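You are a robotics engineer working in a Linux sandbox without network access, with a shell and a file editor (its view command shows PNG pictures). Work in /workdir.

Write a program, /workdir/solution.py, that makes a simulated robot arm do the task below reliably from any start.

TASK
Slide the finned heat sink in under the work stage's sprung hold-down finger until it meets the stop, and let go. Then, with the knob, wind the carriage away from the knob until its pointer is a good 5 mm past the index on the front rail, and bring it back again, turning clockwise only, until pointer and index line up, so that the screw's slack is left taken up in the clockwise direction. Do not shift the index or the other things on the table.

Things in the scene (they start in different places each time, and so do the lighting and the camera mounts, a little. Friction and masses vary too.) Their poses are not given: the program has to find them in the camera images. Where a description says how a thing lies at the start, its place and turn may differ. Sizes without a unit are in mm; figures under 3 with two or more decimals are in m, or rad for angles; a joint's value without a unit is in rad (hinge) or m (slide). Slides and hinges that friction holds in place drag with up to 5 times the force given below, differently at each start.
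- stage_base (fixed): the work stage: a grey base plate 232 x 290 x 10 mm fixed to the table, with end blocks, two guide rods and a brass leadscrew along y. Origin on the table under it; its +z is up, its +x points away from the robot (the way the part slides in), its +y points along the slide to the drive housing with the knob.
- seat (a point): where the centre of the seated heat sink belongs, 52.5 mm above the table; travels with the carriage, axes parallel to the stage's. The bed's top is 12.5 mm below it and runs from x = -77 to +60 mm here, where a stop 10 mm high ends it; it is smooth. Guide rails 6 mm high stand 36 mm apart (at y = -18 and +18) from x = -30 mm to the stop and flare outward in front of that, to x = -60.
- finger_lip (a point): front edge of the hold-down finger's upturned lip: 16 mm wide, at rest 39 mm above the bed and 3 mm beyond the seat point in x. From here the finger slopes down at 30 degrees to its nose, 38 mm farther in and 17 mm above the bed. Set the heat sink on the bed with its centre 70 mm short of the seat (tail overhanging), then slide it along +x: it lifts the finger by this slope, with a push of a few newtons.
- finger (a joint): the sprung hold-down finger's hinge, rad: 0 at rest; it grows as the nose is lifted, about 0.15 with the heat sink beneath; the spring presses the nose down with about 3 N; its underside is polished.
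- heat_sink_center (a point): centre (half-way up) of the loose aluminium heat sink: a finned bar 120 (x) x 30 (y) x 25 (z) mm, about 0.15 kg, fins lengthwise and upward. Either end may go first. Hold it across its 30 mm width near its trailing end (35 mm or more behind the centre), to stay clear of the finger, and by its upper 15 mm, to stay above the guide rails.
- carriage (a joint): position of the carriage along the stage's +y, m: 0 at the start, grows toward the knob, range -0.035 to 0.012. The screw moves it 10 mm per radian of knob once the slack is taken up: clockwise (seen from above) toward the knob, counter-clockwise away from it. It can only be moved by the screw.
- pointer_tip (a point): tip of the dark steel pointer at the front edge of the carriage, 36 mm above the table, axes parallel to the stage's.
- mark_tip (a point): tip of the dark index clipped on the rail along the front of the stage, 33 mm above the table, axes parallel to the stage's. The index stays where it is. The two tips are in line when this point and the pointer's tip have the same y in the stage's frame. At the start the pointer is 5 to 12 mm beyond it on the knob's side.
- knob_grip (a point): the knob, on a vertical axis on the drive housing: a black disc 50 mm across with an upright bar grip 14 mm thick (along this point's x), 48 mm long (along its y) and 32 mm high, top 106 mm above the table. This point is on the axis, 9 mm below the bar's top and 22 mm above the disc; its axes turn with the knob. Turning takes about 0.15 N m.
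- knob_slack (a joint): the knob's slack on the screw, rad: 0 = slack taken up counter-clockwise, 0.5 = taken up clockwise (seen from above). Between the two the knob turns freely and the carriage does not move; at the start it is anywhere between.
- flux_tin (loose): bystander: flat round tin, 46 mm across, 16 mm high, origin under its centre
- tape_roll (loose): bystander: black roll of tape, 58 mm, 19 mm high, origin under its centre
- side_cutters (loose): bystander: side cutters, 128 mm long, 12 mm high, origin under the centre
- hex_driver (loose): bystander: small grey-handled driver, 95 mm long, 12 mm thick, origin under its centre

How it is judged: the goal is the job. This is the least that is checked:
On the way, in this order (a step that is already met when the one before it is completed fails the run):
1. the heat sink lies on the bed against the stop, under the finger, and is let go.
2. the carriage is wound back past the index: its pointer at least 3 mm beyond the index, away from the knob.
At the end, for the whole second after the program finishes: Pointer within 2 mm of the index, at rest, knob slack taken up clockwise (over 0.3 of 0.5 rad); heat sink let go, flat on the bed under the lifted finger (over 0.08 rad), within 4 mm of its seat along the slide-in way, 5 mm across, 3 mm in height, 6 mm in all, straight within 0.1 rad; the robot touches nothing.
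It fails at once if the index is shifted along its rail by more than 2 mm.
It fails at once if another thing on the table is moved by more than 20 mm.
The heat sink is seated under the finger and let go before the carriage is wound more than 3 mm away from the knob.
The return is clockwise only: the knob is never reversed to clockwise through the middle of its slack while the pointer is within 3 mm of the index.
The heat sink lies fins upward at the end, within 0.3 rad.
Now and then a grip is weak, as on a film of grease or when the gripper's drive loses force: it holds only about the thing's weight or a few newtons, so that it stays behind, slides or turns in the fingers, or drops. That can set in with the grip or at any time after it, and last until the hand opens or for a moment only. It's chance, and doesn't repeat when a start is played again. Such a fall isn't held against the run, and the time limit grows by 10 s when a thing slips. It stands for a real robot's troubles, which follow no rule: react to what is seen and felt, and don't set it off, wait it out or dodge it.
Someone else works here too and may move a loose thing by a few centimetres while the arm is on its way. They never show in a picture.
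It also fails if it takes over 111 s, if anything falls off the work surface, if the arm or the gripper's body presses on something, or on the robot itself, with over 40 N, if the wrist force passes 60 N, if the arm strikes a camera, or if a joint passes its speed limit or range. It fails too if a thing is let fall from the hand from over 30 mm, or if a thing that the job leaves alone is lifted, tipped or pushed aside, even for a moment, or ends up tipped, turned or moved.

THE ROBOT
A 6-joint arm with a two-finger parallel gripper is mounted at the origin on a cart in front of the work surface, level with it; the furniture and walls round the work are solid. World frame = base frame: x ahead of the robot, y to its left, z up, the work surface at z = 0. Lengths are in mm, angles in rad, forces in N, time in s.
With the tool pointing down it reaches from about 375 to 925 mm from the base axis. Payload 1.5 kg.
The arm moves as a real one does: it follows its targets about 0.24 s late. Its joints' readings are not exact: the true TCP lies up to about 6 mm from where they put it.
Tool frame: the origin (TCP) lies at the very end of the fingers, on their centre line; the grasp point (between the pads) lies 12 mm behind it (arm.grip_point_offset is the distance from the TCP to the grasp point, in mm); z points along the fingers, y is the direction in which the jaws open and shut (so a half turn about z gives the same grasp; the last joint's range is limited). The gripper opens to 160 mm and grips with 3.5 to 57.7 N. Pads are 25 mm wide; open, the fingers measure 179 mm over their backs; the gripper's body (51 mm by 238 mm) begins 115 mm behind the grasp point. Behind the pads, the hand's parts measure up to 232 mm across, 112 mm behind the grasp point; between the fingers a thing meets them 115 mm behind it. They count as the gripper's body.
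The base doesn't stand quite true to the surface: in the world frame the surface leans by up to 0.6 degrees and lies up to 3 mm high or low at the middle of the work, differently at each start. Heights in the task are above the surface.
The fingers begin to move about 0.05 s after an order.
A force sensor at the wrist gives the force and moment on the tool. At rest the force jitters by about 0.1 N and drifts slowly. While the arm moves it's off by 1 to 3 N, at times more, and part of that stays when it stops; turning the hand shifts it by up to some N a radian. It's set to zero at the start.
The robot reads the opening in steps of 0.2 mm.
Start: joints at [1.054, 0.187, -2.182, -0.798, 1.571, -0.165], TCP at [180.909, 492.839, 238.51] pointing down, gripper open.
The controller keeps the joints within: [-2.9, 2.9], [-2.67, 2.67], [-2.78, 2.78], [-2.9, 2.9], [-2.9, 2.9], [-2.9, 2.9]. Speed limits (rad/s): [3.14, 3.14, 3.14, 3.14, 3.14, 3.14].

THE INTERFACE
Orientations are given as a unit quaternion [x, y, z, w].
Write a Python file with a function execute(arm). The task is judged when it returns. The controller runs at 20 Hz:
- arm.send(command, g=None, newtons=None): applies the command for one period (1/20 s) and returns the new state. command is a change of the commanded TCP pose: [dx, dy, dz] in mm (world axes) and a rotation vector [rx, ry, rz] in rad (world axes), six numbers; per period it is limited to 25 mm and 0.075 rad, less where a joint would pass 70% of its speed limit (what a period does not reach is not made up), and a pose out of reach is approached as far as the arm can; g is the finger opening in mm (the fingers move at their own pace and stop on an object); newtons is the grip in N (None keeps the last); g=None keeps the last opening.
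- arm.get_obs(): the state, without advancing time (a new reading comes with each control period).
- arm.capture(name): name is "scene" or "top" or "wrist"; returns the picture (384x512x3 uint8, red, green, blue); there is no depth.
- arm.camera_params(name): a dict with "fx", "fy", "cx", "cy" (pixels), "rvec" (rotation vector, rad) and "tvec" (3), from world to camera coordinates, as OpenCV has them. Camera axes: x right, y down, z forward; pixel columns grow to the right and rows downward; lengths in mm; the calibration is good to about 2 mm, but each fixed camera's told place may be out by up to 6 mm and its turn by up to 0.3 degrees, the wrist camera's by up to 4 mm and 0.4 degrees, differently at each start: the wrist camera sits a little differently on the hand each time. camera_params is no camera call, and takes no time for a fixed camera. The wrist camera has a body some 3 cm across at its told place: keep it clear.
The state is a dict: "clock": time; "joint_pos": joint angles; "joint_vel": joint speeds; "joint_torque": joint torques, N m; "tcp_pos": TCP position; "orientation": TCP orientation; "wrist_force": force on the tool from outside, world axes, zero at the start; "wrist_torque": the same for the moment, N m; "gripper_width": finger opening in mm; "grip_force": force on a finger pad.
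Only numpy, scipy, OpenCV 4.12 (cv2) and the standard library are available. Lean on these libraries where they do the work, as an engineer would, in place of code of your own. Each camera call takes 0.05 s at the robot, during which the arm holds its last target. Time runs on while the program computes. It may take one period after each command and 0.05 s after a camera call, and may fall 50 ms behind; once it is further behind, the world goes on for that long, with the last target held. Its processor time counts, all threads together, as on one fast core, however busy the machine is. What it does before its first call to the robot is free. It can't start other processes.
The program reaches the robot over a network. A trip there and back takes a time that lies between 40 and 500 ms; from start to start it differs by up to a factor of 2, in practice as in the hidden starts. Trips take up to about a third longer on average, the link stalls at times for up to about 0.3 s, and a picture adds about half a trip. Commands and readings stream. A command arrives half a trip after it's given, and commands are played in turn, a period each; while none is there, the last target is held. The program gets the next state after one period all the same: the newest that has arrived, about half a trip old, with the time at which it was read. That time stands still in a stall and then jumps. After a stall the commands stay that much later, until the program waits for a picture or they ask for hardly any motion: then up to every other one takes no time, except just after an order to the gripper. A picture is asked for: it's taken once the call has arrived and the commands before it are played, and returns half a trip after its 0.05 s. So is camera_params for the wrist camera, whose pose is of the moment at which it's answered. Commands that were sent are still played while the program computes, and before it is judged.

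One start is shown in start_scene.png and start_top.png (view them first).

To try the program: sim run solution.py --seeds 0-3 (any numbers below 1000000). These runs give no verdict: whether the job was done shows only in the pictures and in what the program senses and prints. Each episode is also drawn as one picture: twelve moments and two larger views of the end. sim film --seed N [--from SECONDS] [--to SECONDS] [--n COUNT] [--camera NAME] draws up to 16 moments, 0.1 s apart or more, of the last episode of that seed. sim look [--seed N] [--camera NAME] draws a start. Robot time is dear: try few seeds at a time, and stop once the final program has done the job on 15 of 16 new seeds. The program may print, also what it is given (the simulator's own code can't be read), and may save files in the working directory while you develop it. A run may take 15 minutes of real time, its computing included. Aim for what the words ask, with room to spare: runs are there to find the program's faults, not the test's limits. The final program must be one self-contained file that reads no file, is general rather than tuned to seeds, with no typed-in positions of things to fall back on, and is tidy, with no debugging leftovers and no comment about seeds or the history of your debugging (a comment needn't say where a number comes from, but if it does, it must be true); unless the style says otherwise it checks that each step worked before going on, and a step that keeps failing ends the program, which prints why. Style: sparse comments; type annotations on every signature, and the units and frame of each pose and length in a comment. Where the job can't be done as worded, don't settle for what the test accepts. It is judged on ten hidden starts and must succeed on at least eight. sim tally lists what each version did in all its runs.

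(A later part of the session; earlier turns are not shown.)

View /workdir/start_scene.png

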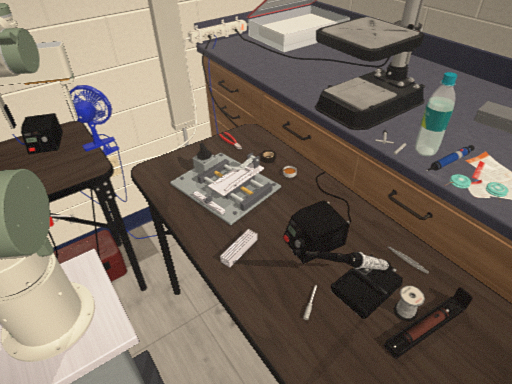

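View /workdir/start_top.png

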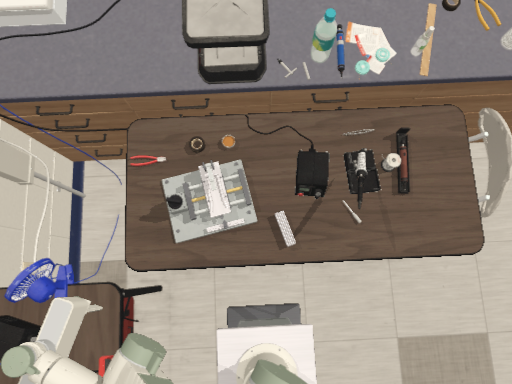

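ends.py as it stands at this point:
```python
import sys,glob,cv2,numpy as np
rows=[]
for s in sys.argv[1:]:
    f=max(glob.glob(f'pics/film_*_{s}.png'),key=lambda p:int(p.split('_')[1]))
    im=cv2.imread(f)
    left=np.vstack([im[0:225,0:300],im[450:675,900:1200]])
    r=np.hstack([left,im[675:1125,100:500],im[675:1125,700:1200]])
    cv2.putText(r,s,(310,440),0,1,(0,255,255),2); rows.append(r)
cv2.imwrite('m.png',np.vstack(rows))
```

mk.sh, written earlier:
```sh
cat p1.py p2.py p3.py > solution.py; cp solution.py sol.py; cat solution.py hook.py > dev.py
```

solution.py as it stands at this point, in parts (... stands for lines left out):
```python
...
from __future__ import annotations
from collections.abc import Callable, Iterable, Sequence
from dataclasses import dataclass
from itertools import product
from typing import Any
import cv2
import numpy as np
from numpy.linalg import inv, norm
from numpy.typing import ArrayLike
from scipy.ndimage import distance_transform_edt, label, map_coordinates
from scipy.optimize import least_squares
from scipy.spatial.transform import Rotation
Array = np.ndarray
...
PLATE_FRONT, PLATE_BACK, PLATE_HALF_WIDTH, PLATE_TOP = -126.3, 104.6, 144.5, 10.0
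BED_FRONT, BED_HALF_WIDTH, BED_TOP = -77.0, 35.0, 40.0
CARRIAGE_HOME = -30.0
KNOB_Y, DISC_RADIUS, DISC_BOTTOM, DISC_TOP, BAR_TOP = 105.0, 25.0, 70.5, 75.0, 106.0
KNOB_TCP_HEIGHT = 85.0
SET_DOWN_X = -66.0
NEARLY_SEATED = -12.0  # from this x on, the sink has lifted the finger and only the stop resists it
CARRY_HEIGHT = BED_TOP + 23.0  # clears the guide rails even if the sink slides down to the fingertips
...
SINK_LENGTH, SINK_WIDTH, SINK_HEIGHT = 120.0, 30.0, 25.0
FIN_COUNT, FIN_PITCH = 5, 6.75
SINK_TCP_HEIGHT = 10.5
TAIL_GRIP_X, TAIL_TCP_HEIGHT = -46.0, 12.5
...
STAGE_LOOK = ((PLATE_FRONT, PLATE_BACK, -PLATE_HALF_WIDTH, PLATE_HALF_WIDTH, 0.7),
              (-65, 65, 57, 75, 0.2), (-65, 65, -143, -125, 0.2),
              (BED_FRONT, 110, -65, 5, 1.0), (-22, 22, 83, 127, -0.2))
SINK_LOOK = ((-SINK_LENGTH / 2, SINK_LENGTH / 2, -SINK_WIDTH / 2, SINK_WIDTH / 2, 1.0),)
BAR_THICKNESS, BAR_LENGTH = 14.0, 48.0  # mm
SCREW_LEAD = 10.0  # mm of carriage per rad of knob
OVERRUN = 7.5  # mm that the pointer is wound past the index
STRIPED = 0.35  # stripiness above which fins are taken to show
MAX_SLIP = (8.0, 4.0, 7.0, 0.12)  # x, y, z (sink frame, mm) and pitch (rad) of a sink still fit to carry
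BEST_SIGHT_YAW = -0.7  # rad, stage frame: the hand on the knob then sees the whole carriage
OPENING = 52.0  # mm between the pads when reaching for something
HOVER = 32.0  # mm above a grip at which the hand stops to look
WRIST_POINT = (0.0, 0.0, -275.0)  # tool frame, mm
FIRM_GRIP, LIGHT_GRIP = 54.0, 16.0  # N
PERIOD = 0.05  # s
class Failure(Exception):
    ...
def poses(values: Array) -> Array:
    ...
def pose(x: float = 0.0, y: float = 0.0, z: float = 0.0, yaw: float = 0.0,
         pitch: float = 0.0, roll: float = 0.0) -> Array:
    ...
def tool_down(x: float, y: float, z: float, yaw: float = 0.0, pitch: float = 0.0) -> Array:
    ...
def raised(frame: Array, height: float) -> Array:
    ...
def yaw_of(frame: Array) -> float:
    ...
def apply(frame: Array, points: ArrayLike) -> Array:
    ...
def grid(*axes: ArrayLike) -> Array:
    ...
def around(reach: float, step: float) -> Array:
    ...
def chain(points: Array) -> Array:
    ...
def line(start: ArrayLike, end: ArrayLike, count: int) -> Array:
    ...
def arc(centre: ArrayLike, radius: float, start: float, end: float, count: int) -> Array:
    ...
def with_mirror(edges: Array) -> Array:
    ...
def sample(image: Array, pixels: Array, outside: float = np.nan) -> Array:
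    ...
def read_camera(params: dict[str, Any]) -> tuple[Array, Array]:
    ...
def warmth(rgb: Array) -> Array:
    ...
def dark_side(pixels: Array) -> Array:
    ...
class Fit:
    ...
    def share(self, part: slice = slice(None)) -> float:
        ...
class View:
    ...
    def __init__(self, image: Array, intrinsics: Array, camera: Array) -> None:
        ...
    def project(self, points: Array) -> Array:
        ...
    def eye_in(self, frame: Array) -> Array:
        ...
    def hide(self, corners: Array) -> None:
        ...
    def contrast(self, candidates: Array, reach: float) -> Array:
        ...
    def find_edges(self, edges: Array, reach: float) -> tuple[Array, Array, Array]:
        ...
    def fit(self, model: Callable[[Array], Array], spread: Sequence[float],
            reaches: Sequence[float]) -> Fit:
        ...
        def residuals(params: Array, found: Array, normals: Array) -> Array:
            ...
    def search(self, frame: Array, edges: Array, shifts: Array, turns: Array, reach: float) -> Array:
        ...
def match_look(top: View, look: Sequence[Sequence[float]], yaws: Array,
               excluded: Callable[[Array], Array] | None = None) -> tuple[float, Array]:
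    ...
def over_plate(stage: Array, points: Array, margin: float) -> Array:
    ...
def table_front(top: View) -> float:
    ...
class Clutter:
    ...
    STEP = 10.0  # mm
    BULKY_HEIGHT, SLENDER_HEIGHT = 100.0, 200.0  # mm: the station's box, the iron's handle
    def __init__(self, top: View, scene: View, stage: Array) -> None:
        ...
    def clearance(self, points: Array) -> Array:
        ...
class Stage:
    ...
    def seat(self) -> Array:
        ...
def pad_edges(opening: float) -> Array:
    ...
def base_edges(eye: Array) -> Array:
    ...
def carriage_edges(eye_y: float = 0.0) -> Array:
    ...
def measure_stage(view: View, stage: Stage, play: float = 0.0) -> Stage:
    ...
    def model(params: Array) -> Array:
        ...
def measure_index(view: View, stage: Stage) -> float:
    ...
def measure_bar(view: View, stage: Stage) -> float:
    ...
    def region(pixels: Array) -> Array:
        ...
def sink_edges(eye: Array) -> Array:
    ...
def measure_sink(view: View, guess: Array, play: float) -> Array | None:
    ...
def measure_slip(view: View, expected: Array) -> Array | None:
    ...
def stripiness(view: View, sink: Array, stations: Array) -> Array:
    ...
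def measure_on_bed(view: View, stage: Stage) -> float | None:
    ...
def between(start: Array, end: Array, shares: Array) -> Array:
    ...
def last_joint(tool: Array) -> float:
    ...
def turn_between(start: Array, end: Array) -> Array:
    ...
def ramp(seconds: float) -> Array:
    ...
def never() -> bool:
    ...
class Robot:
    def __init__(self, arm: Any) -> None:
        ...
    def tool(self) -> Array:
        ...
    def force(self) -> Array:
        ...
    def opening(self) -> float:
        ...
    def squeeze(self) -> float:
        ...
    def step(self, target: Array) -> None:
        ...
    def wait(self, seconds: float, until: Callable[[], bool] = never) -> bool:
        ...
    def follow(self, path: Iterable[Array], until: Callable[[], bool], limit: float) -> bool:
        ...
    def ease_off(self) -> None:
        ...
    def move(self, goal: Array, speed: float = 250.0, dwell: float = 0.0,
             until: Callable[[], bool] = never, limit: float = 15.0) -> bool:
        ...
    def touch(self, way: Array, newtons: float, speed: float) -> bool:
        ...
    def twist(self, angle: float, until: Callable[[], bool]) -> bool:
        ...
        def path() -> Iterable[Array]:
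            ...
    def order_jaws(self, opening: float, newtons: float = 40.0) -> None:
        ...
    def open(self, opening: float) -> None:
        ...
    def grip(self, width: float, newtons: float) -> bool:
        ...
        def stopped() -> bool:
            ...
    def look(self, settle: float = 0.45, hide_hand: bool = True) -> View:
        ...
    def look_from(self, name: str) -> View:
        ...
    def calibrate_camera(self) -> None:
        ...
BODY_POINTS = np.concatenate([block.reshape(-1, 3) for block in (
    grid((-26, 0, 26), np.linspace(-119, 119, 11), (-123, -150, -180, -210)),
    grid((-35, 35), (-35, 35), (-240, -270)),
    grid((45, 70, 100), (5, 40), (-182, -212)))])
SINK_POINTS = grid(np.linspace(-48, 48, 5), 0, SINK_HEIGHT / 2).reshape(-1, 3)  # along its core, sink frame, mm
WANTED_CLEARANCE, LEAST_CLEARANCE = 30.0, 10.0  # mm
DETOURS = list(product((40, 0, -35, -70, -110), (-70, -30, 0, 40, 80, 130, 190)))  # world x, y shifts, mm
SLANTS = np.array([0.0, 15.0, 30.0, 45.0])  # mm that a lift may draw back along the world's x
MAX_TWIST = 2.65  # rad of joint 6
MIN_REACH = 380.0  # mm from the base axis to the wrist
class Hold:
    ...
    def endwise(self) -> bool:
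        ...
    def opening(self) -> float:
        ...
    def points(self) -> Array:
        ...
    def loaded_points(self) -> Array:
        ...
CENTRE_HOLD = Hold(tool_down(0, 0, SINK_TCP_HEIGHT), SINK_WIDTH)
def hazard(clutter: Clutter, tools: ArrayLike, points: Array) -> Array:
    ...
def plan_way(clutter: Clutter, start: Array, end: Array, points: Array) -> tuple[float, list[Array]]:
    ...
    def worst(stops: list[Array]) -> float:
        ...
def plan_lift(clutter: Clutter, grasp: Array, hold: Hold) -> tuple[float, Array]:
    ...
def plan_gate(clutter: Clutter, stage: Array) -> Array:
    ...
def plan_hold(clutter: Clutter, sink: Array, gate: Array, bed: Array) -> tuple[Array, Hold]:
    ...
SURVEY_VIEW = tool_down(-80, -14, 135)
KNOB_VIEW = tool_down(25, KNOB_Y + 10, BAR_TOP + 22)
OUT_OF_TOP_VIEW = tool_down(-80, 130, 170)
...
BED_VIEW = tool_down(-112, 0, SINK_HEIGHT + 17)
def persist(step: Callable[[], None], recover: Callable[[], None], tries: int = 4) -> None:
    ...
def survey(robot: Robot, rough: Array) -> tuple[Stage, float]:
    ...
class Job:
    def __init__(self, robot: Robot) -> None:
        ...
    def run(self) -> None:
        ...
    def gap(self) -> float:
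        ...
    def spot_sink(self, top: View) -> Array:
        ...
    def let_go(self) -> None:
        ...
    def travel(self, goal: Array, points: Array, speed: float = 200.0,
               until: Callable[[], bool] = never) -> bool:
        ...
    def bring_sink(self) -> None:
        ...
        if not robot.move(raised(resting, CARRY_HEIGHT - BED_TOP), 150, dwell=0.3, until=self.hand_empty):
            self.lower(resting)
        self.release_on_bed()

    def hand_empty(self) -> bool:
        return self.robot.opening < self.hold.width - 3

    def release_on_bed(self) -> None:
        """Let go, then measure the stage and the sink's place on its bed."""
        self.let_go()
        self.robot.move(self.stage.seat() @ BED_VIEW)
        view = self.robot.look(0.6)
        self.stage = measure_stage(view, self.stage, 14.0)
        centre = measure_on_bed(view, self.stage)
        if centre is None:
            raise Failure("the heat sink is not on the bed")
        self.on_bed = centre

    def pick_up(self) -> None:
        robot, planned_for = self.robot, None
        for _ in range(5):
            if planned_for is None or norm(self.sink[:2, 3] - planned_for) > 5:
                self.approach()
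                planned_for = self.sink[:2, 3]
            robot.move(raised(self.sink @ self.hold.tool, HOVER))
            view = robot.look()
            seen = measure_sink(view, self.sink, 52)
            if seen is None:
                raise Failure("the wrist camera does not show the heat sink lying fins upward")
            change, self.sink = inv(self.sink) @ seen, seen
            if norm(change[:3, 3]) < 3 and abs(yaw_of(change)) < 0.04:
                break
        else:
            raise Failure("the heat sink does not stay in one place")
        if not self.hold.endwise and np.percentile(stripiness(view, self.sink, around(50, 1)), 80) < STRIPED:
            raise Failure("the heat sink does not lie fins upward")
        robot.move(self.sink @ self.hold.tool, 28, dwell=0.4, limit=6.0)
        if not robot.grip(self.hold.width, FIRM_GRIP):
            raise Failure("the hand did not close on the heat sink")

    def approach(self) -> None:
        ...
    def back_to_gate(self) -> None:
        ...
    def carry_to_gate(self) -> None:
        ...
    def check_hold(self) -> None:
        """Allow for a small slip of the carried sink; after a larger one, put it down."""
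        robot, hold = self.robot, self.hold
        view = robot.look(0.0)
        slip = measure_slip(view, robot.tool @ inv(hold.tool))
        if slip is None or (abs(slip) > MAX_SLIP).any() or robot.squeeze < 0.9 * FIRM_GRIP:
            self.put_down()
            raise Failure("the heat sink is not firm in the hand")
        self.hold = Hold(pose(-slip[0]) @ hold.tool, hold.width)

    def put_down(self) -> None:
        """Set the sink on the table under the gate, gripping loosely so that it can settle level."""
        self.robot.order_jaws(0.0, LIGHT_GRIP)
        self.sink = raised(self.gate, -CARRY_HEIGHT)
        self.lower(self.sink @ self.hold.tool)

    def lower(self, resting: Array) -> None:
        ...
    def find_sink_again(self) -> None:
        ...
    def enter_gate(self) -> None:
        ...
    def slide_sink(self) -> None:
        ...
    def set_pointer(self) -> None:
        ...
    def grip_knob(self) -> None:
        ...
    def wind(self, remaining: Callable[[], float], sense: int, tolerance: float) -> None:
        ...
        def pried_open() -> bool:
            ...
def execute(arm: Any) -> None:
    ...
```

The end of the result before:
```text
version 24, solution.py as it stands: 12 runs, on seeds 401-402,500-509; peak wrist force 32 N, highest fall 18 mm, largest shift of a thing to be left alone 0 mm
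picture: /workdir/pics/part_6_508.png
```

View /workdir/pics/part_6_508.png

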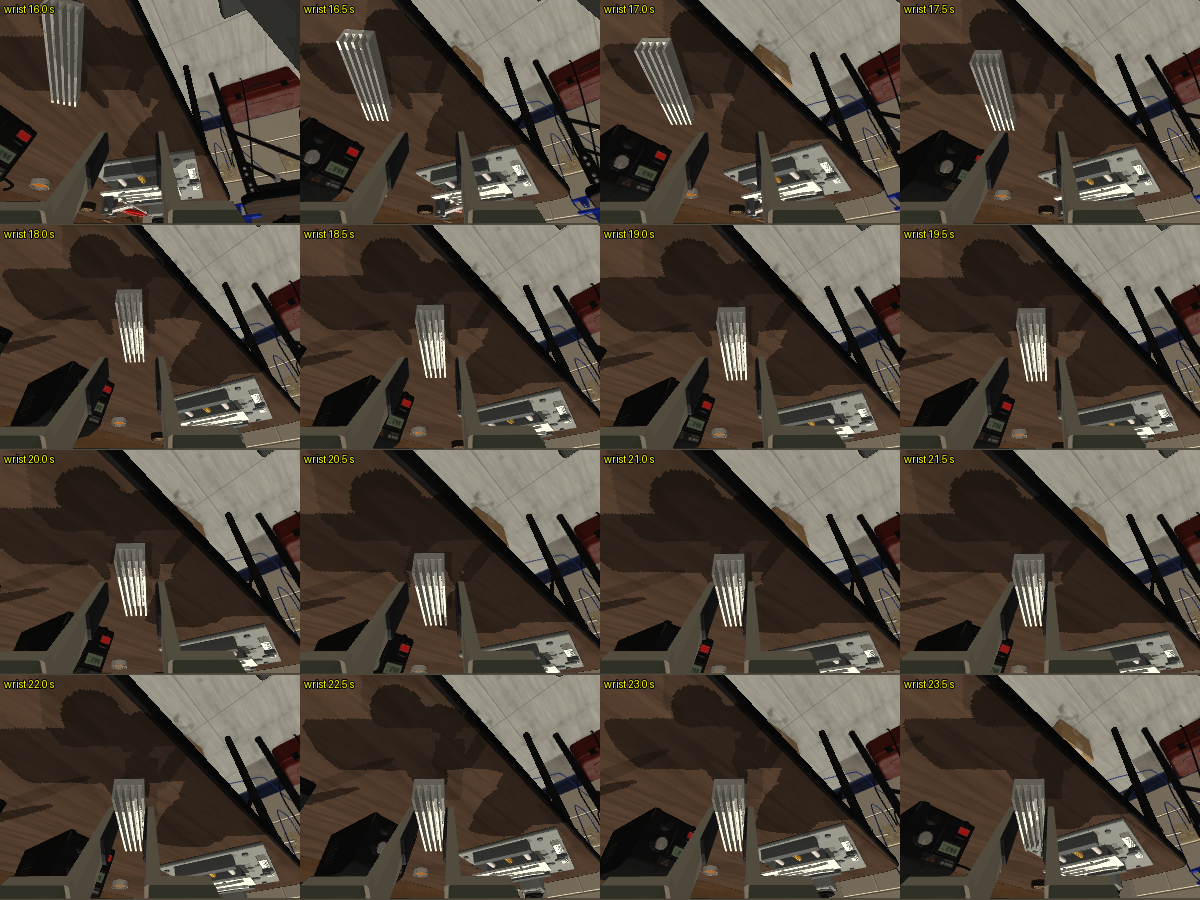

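```bash
cd /workdir && sim film --seed 508 --from 26.5 --to 31 --n 16 --camera wrist
```

View /workdir/pics/part_7_508.png

```text
picture: /workdir/pics/part_7_508.png
```

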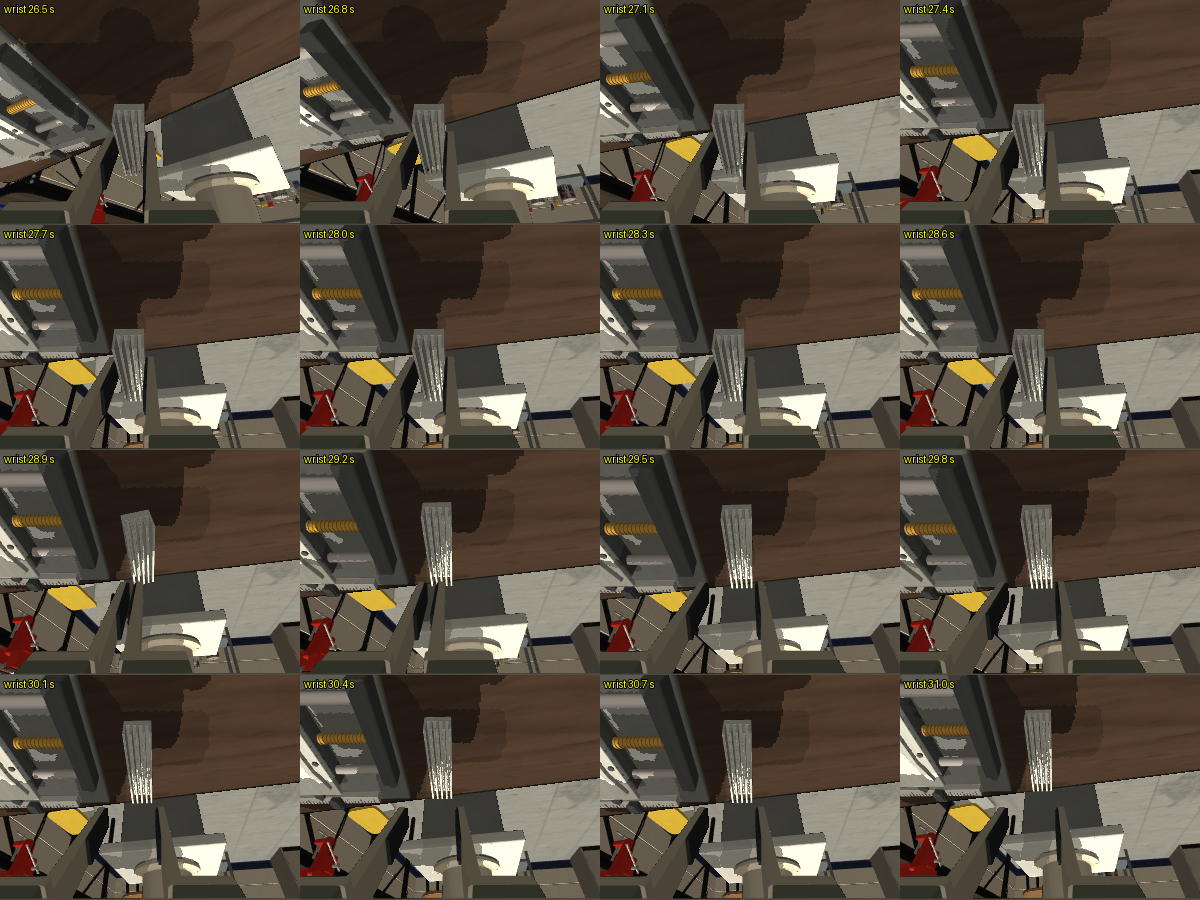

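```bash
cd /workdir && cp solution.py v24.py && python3 - <<'E'
def sub(f,a,b):
    s=open(f).read(); assert s.count(a)==1,(f,a); open(f,'w').write(s.replace(a,b))
sub('p3.py','''        """Set the sink on the table under the gate, gripping loosely so that it can settle level."""
        self.robot.order_jaws(0.0, LIGHT_GRIP)
''','''        """Set the sink on the table under the gate."""
''')
sub('p3.py','''        if not robot.grip(self.hold.width, FIRM_GRIP):
            raise Failure("the hand did not close on the heat sink")
''','''        persist(self.grip_sink, lambda: robot.open(self.hold.opening), 2)

    def grip_sink(self) -> None:
        if not self.robot.grip(self.hold.width, FIRM_GRIP):
            raise Failure("the hand did not close on the heat sink")
        if self.grip_weak():
            raise Failure("the grip on the heat sink is weak")
''')
sub('p3.py','''    def release_on_bed(''','''    def grip_weak(self) -> bool:
        return self.robot.squeeze < 0.9 * FIRM_GRIP

    def release_on_bed(''')
sub('p3.py','''        if slip is None or (abs(slip) > MAX_SLIP).any() or robot.squeeze < 0.9 * FIRM_GRIP:
            self.put_down()
            raise Failure("the heat sink is not firm in the hand")
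''','''        weak = self.grip_weak()
        if weak or slip is None or (abs(slip) > MAX_SLIP).any():
            self.put_down()
            raise Failure("the grip has weakened" if weak else "the heat sink is not seen in its place in the hand")
''')
E
sh mk.sh; awk 'length>120' solution.py; diff v24.py solution.py; sim run solution.py --seeds 600-603 && python3 ends.py 600 601 602 603
```

View /workdir/m.png

```text
undefined set() unused {'ArrayLike', 'Array', 'Sequence', 'Callable', 'annotations', 'execute', 'Any', 'Iterable'}
869a870,872
>     def grip_weak(self) -> bool:
>         return self.robot.squeeze < 0.9 * FIRM_GRIP
> 
900c903,906
<         if not robot.grip(self.hold.width, FIRM_GRIP):
---
>         persist(self.grip_sink, lambda: robot.open(self.hold.opening), 2)
> 
>     def grip_sink(self) -> None:
>         if not self.robot.grip(self.hold.width, FIRM_GRIP):
901a908,909
>         if self.grip_weak():
>             raise Failure("the grip on the heat sink is weak")
936c944,945
<         if slip is None or (abs(slip) > MAX_SLIP).any() or robot.squeeze < 0.9 * FIRM_GRIP:
---
>         weak = self.grip_weak()
>         if weak or slip is None or (abs(slip) > MAX_SLIP).any():
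938c947
<             raise Failure("the heat sink is not firm in the hand")
---
>             raise Failure("the grip has weakened" if weak else "the heat sink is not seen in its place in the hand")
942,943c951
<         """Set the sink on the table under the gate, gripping loosely so that it can settle level."""
<         self.robot.order_jaws(0.0, LIGHT_GRIP)
---
>         """Set the sink on the table under the gate."""
seed 600: ran (60.86 s, 0.8 s of it while the program computed)
  peaks (forces smoothed over 0.04 s; joint_speed as a share of its limit): {'wrist_N': 18.1, 'joint_speed': 0.48}
  printed:
    Done: heat sink seated, pointer +0.1 mm from the index
seed 601: ran (62.27 s, 0.76 s of it while the program computed)
  peaks (forces smoothed over 0.04 s; joint_speed as a share of its limit): {'wrist_N': 26.64, 'joint_speed': 0.47}
  printed:
    Done: heat sink seated, pointer +0.3 mm from the index
seed 602: ran (76.31 s, 0.78 s of it while the program computed)
  peaks (forces smoothed over 0.04 s; joint_speed as a share of its limit): {'wrist_N': 30.92, 'joint_speed': 0.45}
  printed:
    Done: heat sink seated, pointer +0.2 mm from the index
seed 603: ran (58.9 s, 0.75 s of it while the program computed)
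  peaks (forces smoothed over 0.04 s; joint_speed as a share of its limit): {'wrist_N': 16.51, 'joint_speed': 0.54}
  printed:
    Done: heat sink seated, pointer -0.1 mm from the index
seed 600 drawn, picture: /workdir/pics/film_84_600.png
seed 601 drawn, picture: /workdir/pics/film_84_601.png
seed 602 drawn, picture: /workdir/pics/film_84_602.png
seed 603 drawn, picture: /workdir/pics/film_84_603.png
4 run
```

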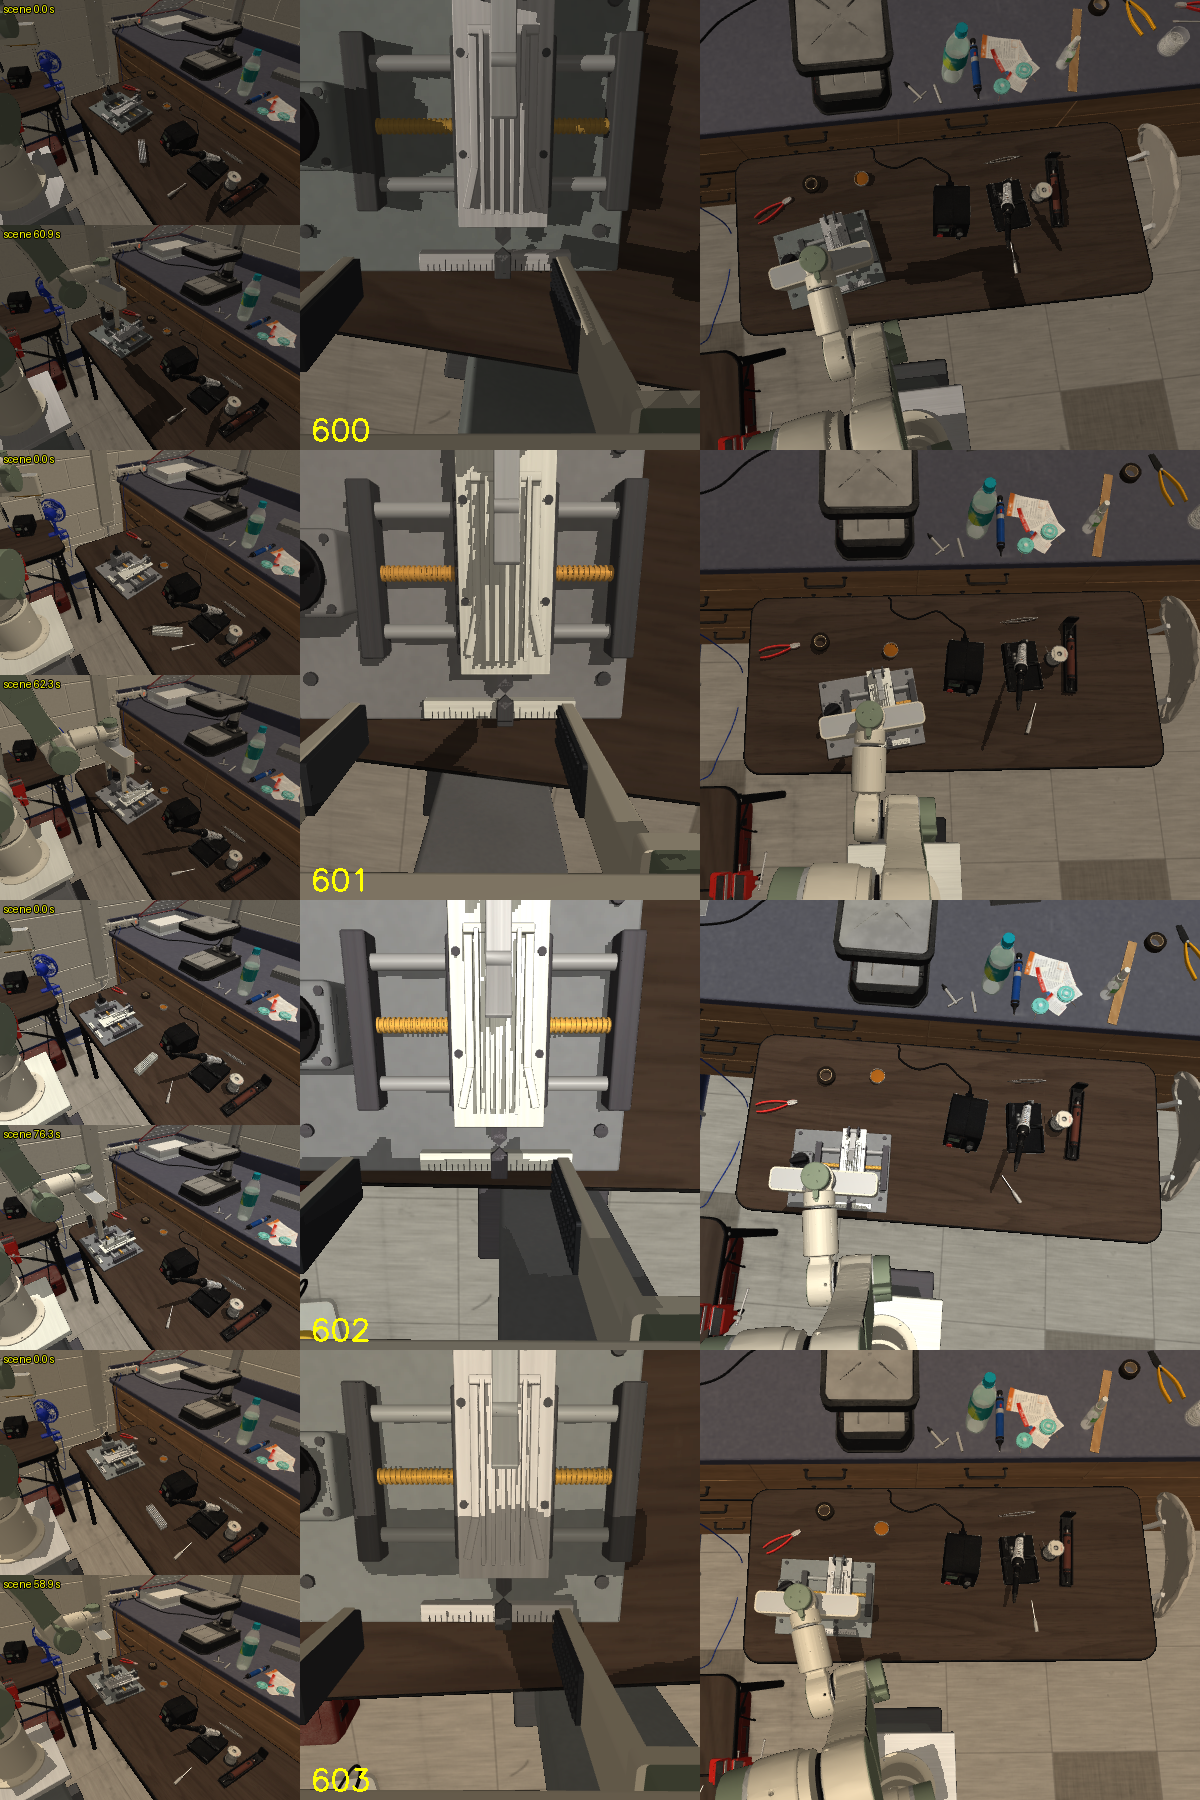

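```bash
cd /workdir && sim run solution.py --seeds 604-607 && python3 ends.py 604 605 606 607
```

View /workdir/m.png

```text
seed 604: ran (59.18 s, 0.78 s of it while the program computed)
  peaks (forces smoothed over 0.04 s; joint_speed as a share of its limit): {'wrist_N': 21.22, 'joint_speed': 0.45}; upsets: ['heat_sink was moved 19 mm at 6.5 s']
  printed:
    Done: heat sink seated, pointer +0.1 mm from the index
seed 605: ran (63.1 s, 1.18 s of it while the program computed)
  peaks (forces smoothed over 0.04 s; joint_speed as a share of its limit): {'wrist_N': 24.23, 'joint_speed': 0.46}
  printed:
    Done: heat sink seated, pointer +0.2 mm from the index
seed 606: ran (59.14 s, 0.79 s of it while the program computed)
  peaks (forces smoothed over 0.04 s; joint_speed as a share of its limit): {'wrist_N': 26.93, 'joint_speed': 0.45}; upsets: ['heat_sink was moved 31 mm at 5.7 s']
  printed:
    Trying again: the grip on the heat sink is weak
    Done: heat sink seated, pointer +0.1 mm from the index
seed 607: ran (58.97 s, 0.84 s of it while the program computed)
  peaks (forces smoothed over 0.04 s; joint_speed as a share of its limit): {'wrist_N': 25.48, 'joint_speed': 0.42}; upsets: ['heat_sink was moved 21 mm at 5.7 s']
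  printed:
    Done: heat sink seated, pointer -0.2 mm from the index
seed 604 drawn, picture: /workdir/pics/film_88_604.png
seed 605 drawn, picture: /workdir/pics/film_88_605.png
seed 606 drawn, picture: /workdir/pics/film_88_606.png
seed 607 drawn, picture: /workdir/pics/film_88_607.png
4 run
```

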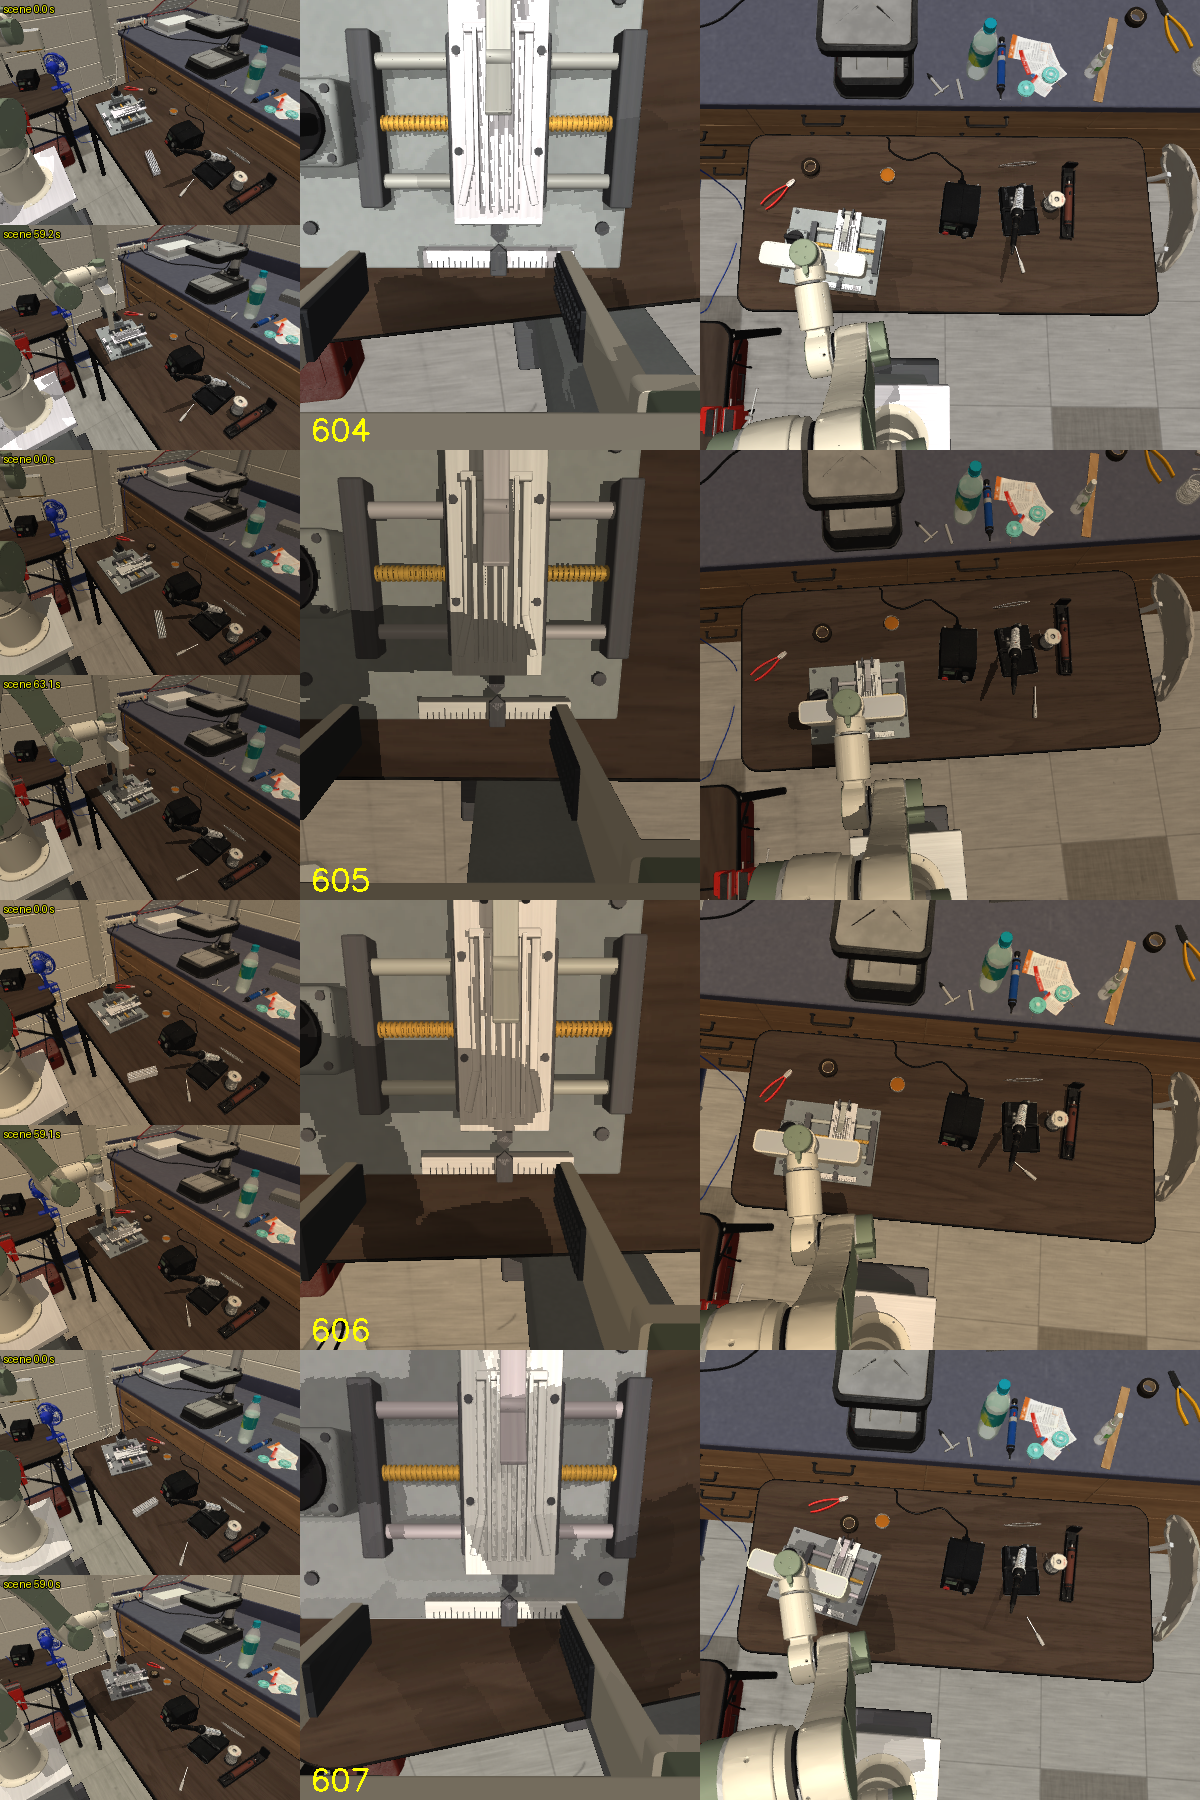

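```bash
cd /workdir && sim run solution.py --seeds 608-611 && python3 ends.py 608 609 610 611
```

View /workdir/m.png

```text
seed 608: ran (58.87 s, 0.87 s of it while the program computed)
  peaks (forces smoothed over 0.04 s; joint_speed as a share of its limit): {'wrist_N': 28.18, 'joint_speed': 0.45}; upsets: ['heat_sink was moved 16 mm at 5.9 s']
  printed:
    Done: heat sink seated, pointer +0.1 mm from the index
seed 609: ran (62.7 s, 0.86 s of it while the program computed)
  peaks (forces smoothed over 0.04 s; joint_speed as a share of its limit): {'wrist_N': 25.35, 'joint_speed': 0.46}; upsets: ['heat_sink was moved 28 mm at 8.7 s']
  printed:
    Done: heat sink seated, pointer -0.1 mm from the index
seed 610: ran (55.54 s, 0.76 s of it while the program computed)
  peaks (forces smoothed over 0.04 s; joint_speed as a share of its limit): {'wrist_N': 25.78, 'joint_speed': 0.44}
  printed:
    Done: heat sink seated, pointer +0.3 mm from the index
seed 611: ran (71.85 s, 0.8 s of it while the program computed)
  peaks (forces smoothed over 0.04 s; joint_speed as a share of its limit): {'wrist_N': 30.81, 'joint_speed': 0.44}
  printed:
    Done: heat sink seated, pointer +0.6 mm from the index
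seed 608 drawn, picture: /workdir/pics/film_92_608.png
seed 609 drawn, picture: /workdir/pics/film_92_609.png
seed 610 drawn, picture: /workdir/pics/film_92_610.png
seed 611 drawn, picture: /workdir/pics/film_92_611.png
4 run
```

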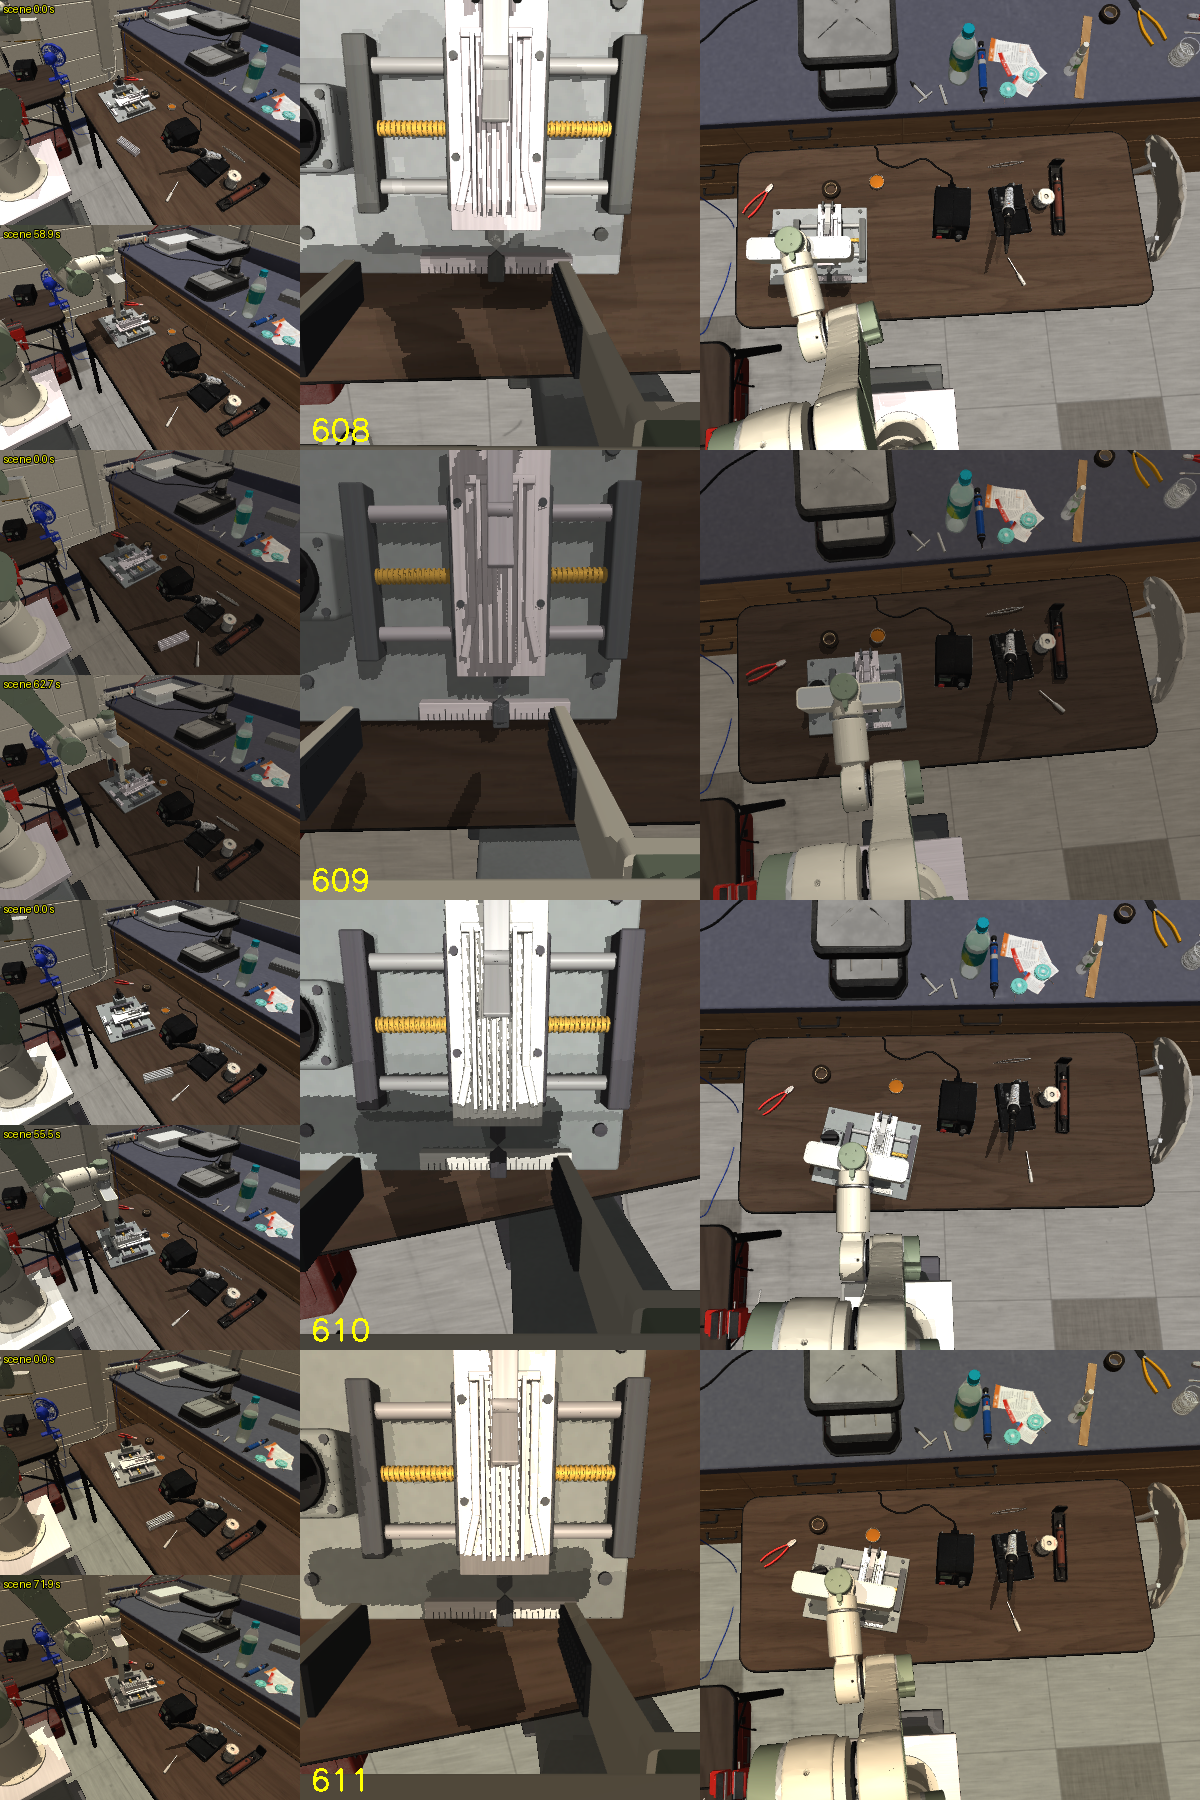

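```bash
cd /workdir && sim run solution.py --seeds 612-615 && python3 ends.py 612 613 614 615; sim tally
```

View /workdir/m.png

```text
seed 612: ran (74.24 s, 1.54 s of it while the program computed)
  peaks (forces smoothed over 0.04 s; joint_speed as a share of its limit): {'wrist_N': 19.23, 'joint_speed': 0.43}
  printed:
    Trying again: the heat sink did not meet the stop
    Done: heat sink seated, pointer -0.1 mm from the index
seed 613: ran (56.47 s, 0.85 s of it while the program computed)
  peaks (forces smoothed over 0.04 s; joint_speed as a share of its limit): {'wrist_N': 13.12, 'joint_speed': 0.43}
  printed:
    Done: heat sink seated, pointer +0.2 mm from the index
seed 614: ran (62.44 s, 1.06 s of it while the program computed)
  peaks (forces smoothed over 0.04 s; joint_speed as a share of its limit): {'wrist_N': 20.06, 'joint_speed': 0.45}
  printed:
    Done: heat sink seated, pointer +0.3 mm from the index
seed 615: ran (55.78 s, 0.84 s of it while the program computed)
  peaks (forces smoothed over 0.04 s; joint_speed as a share of its limit): {'wrist_N': 25.88, 'joint_speed': 0.44}; upsets: ['heat_sink was moved 25 mm at 5.4 s']
  printed:
    Done: heat sink seated, pointer -0.0 mm from the index
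seed 612 drawn, picture: /workdir/pics/film_96_612.png
seed 613 drawn, picture: /workdir/pics/film_96_613.png
seed 614 drawn, picture: /workdir/pics/film_96_614.png
seed 615 drawn, picture: /workdir/pics/film_96_615.png
4 run
versions 1-13: 34 runs
version 14, inj2.py: 1 runs, on seeds 108; peak wrist force 36 N, highest fall 11 mm, largest shift of a thing to be left alone 0 mm
version 15, solution.py: 12 runs, on seeds 200-211; peak wrist force 30 N, highest fall 0 mm, largest shift of a thing to be left alone 0 mm
version 16, peek.py: 1 runs, on seeds 211; peak wrist force 2 N, highest fall 0 mm, largest shift of a thing to be left alone 0 mm
version 17, solution.py: 4 runs, on seeds 211-214; peak wrist force 30 N, highest fall 0 mm, largest shift of a thing to be left alone 0 mm
version 18, peek.py: 1 runs, on seeds 211; peak wrist force 25 N, highest fall 0 mm, largest shift of a thing to be left alone 0 mm
version 19, solution.py: 8 runs, on seeds 211,300-306; peak wrist force 35 N, highest fall 0 mm, largest shift of a thing to be left alone 0 mm
version 20, peek.py: 1 runs, on seeds 306; peak wrist force 19 N, highest fall 0 mm, largest shift of a thing to be left alone 0 mm
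version 21, solution.py: 4 runs, on seeds 306,400-402; peak wrist force 45 N, highest fall 14 mm, largest shift of a thing to be left alone 0 mm
version 22, dev.py: 1 runs, on seeds 401; peak wrist force 45 N, highest fall 0 mm, largest shift of a thing to be left alone 0 mm
version 23, peek.py: 1 runs, on seeds 402; peak wrist force 3 N, highest fall 0 mm, largest shift of a thing to be left alone 0 mm
version 24, solution.py: 12 runs, on seeds 401-402,500-509; peak wrist force 32 N, highest fall 18 mm, largest shift of a thing to be left alone 0 mm
version 25, solution.py as it stands: 16 runs, on seeds 600-615; peak wrist force 31 N, highest fall 0 mm, largest shift of a thing to be left alone 0 mm
```

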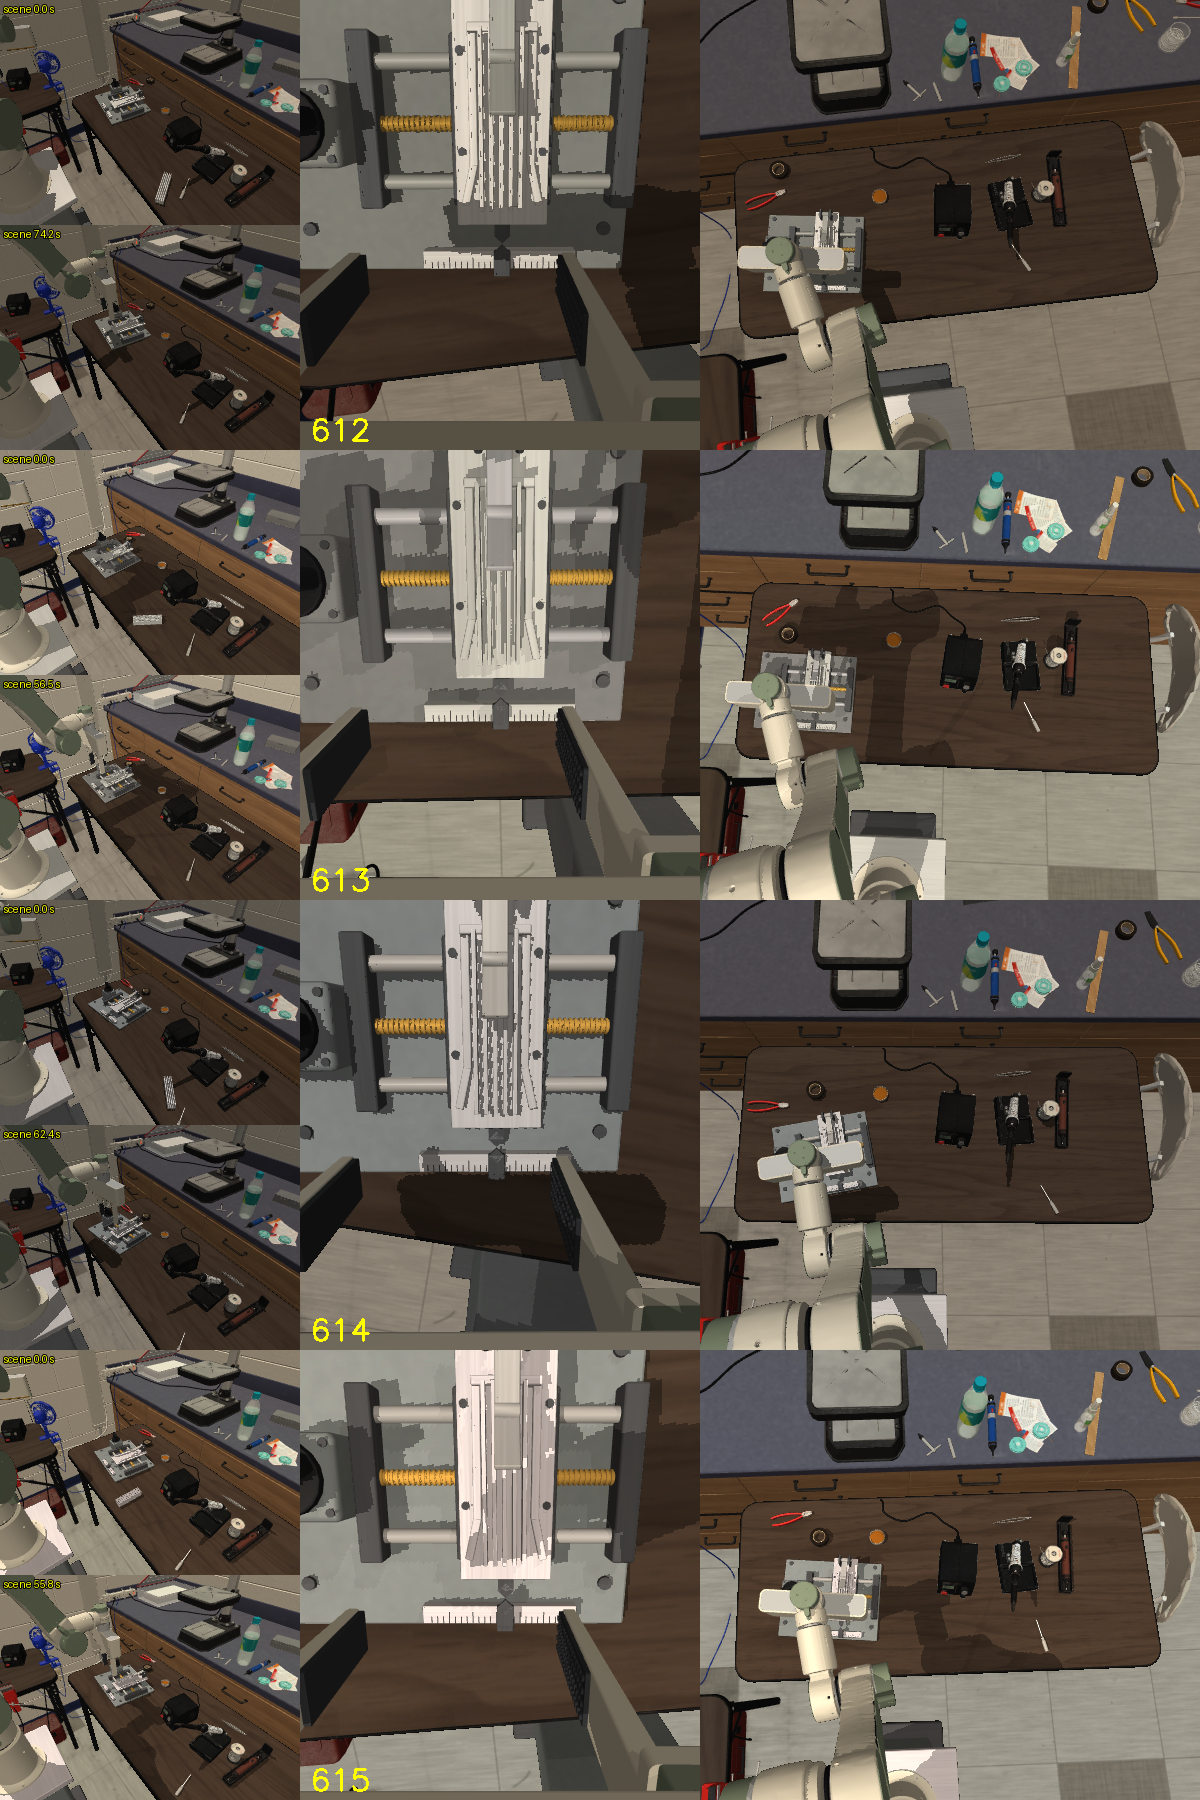

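```bash
cd /workdir && sim tally | tail -1; grep -nEi 'seed|pickle|debug|todo' solution.py; grep -n 'print(' solution.py; python3 -c "
import ast
t=ast.parse(open('solution.py').read())
print('unannotated:',[f.name for f in ast.walk(t) if isinstance(f,ast.FunctionDef) and (f.returns is None or any(a.annotation is None and a.arg!='self' for a in f.args.args))])"
```

```text
version 25, solution.py as it stands: 16 runs, on seeds 600-615; peak wrist force 31 N, highest fall 0 mm, largest shift of a thing to be left alone 0 mm
788:            print(f"Trying again: {failure}")
958:            print("The heat sink slipped out of the hand")
960:            print("The heat sink was not felt to touch down")
1066:        print(f"Done: heat sink seated, pointer {job.gap:+.1f} mm from the index")
1068:        print(f"Stopped: {failure}")
unannotated: []
```

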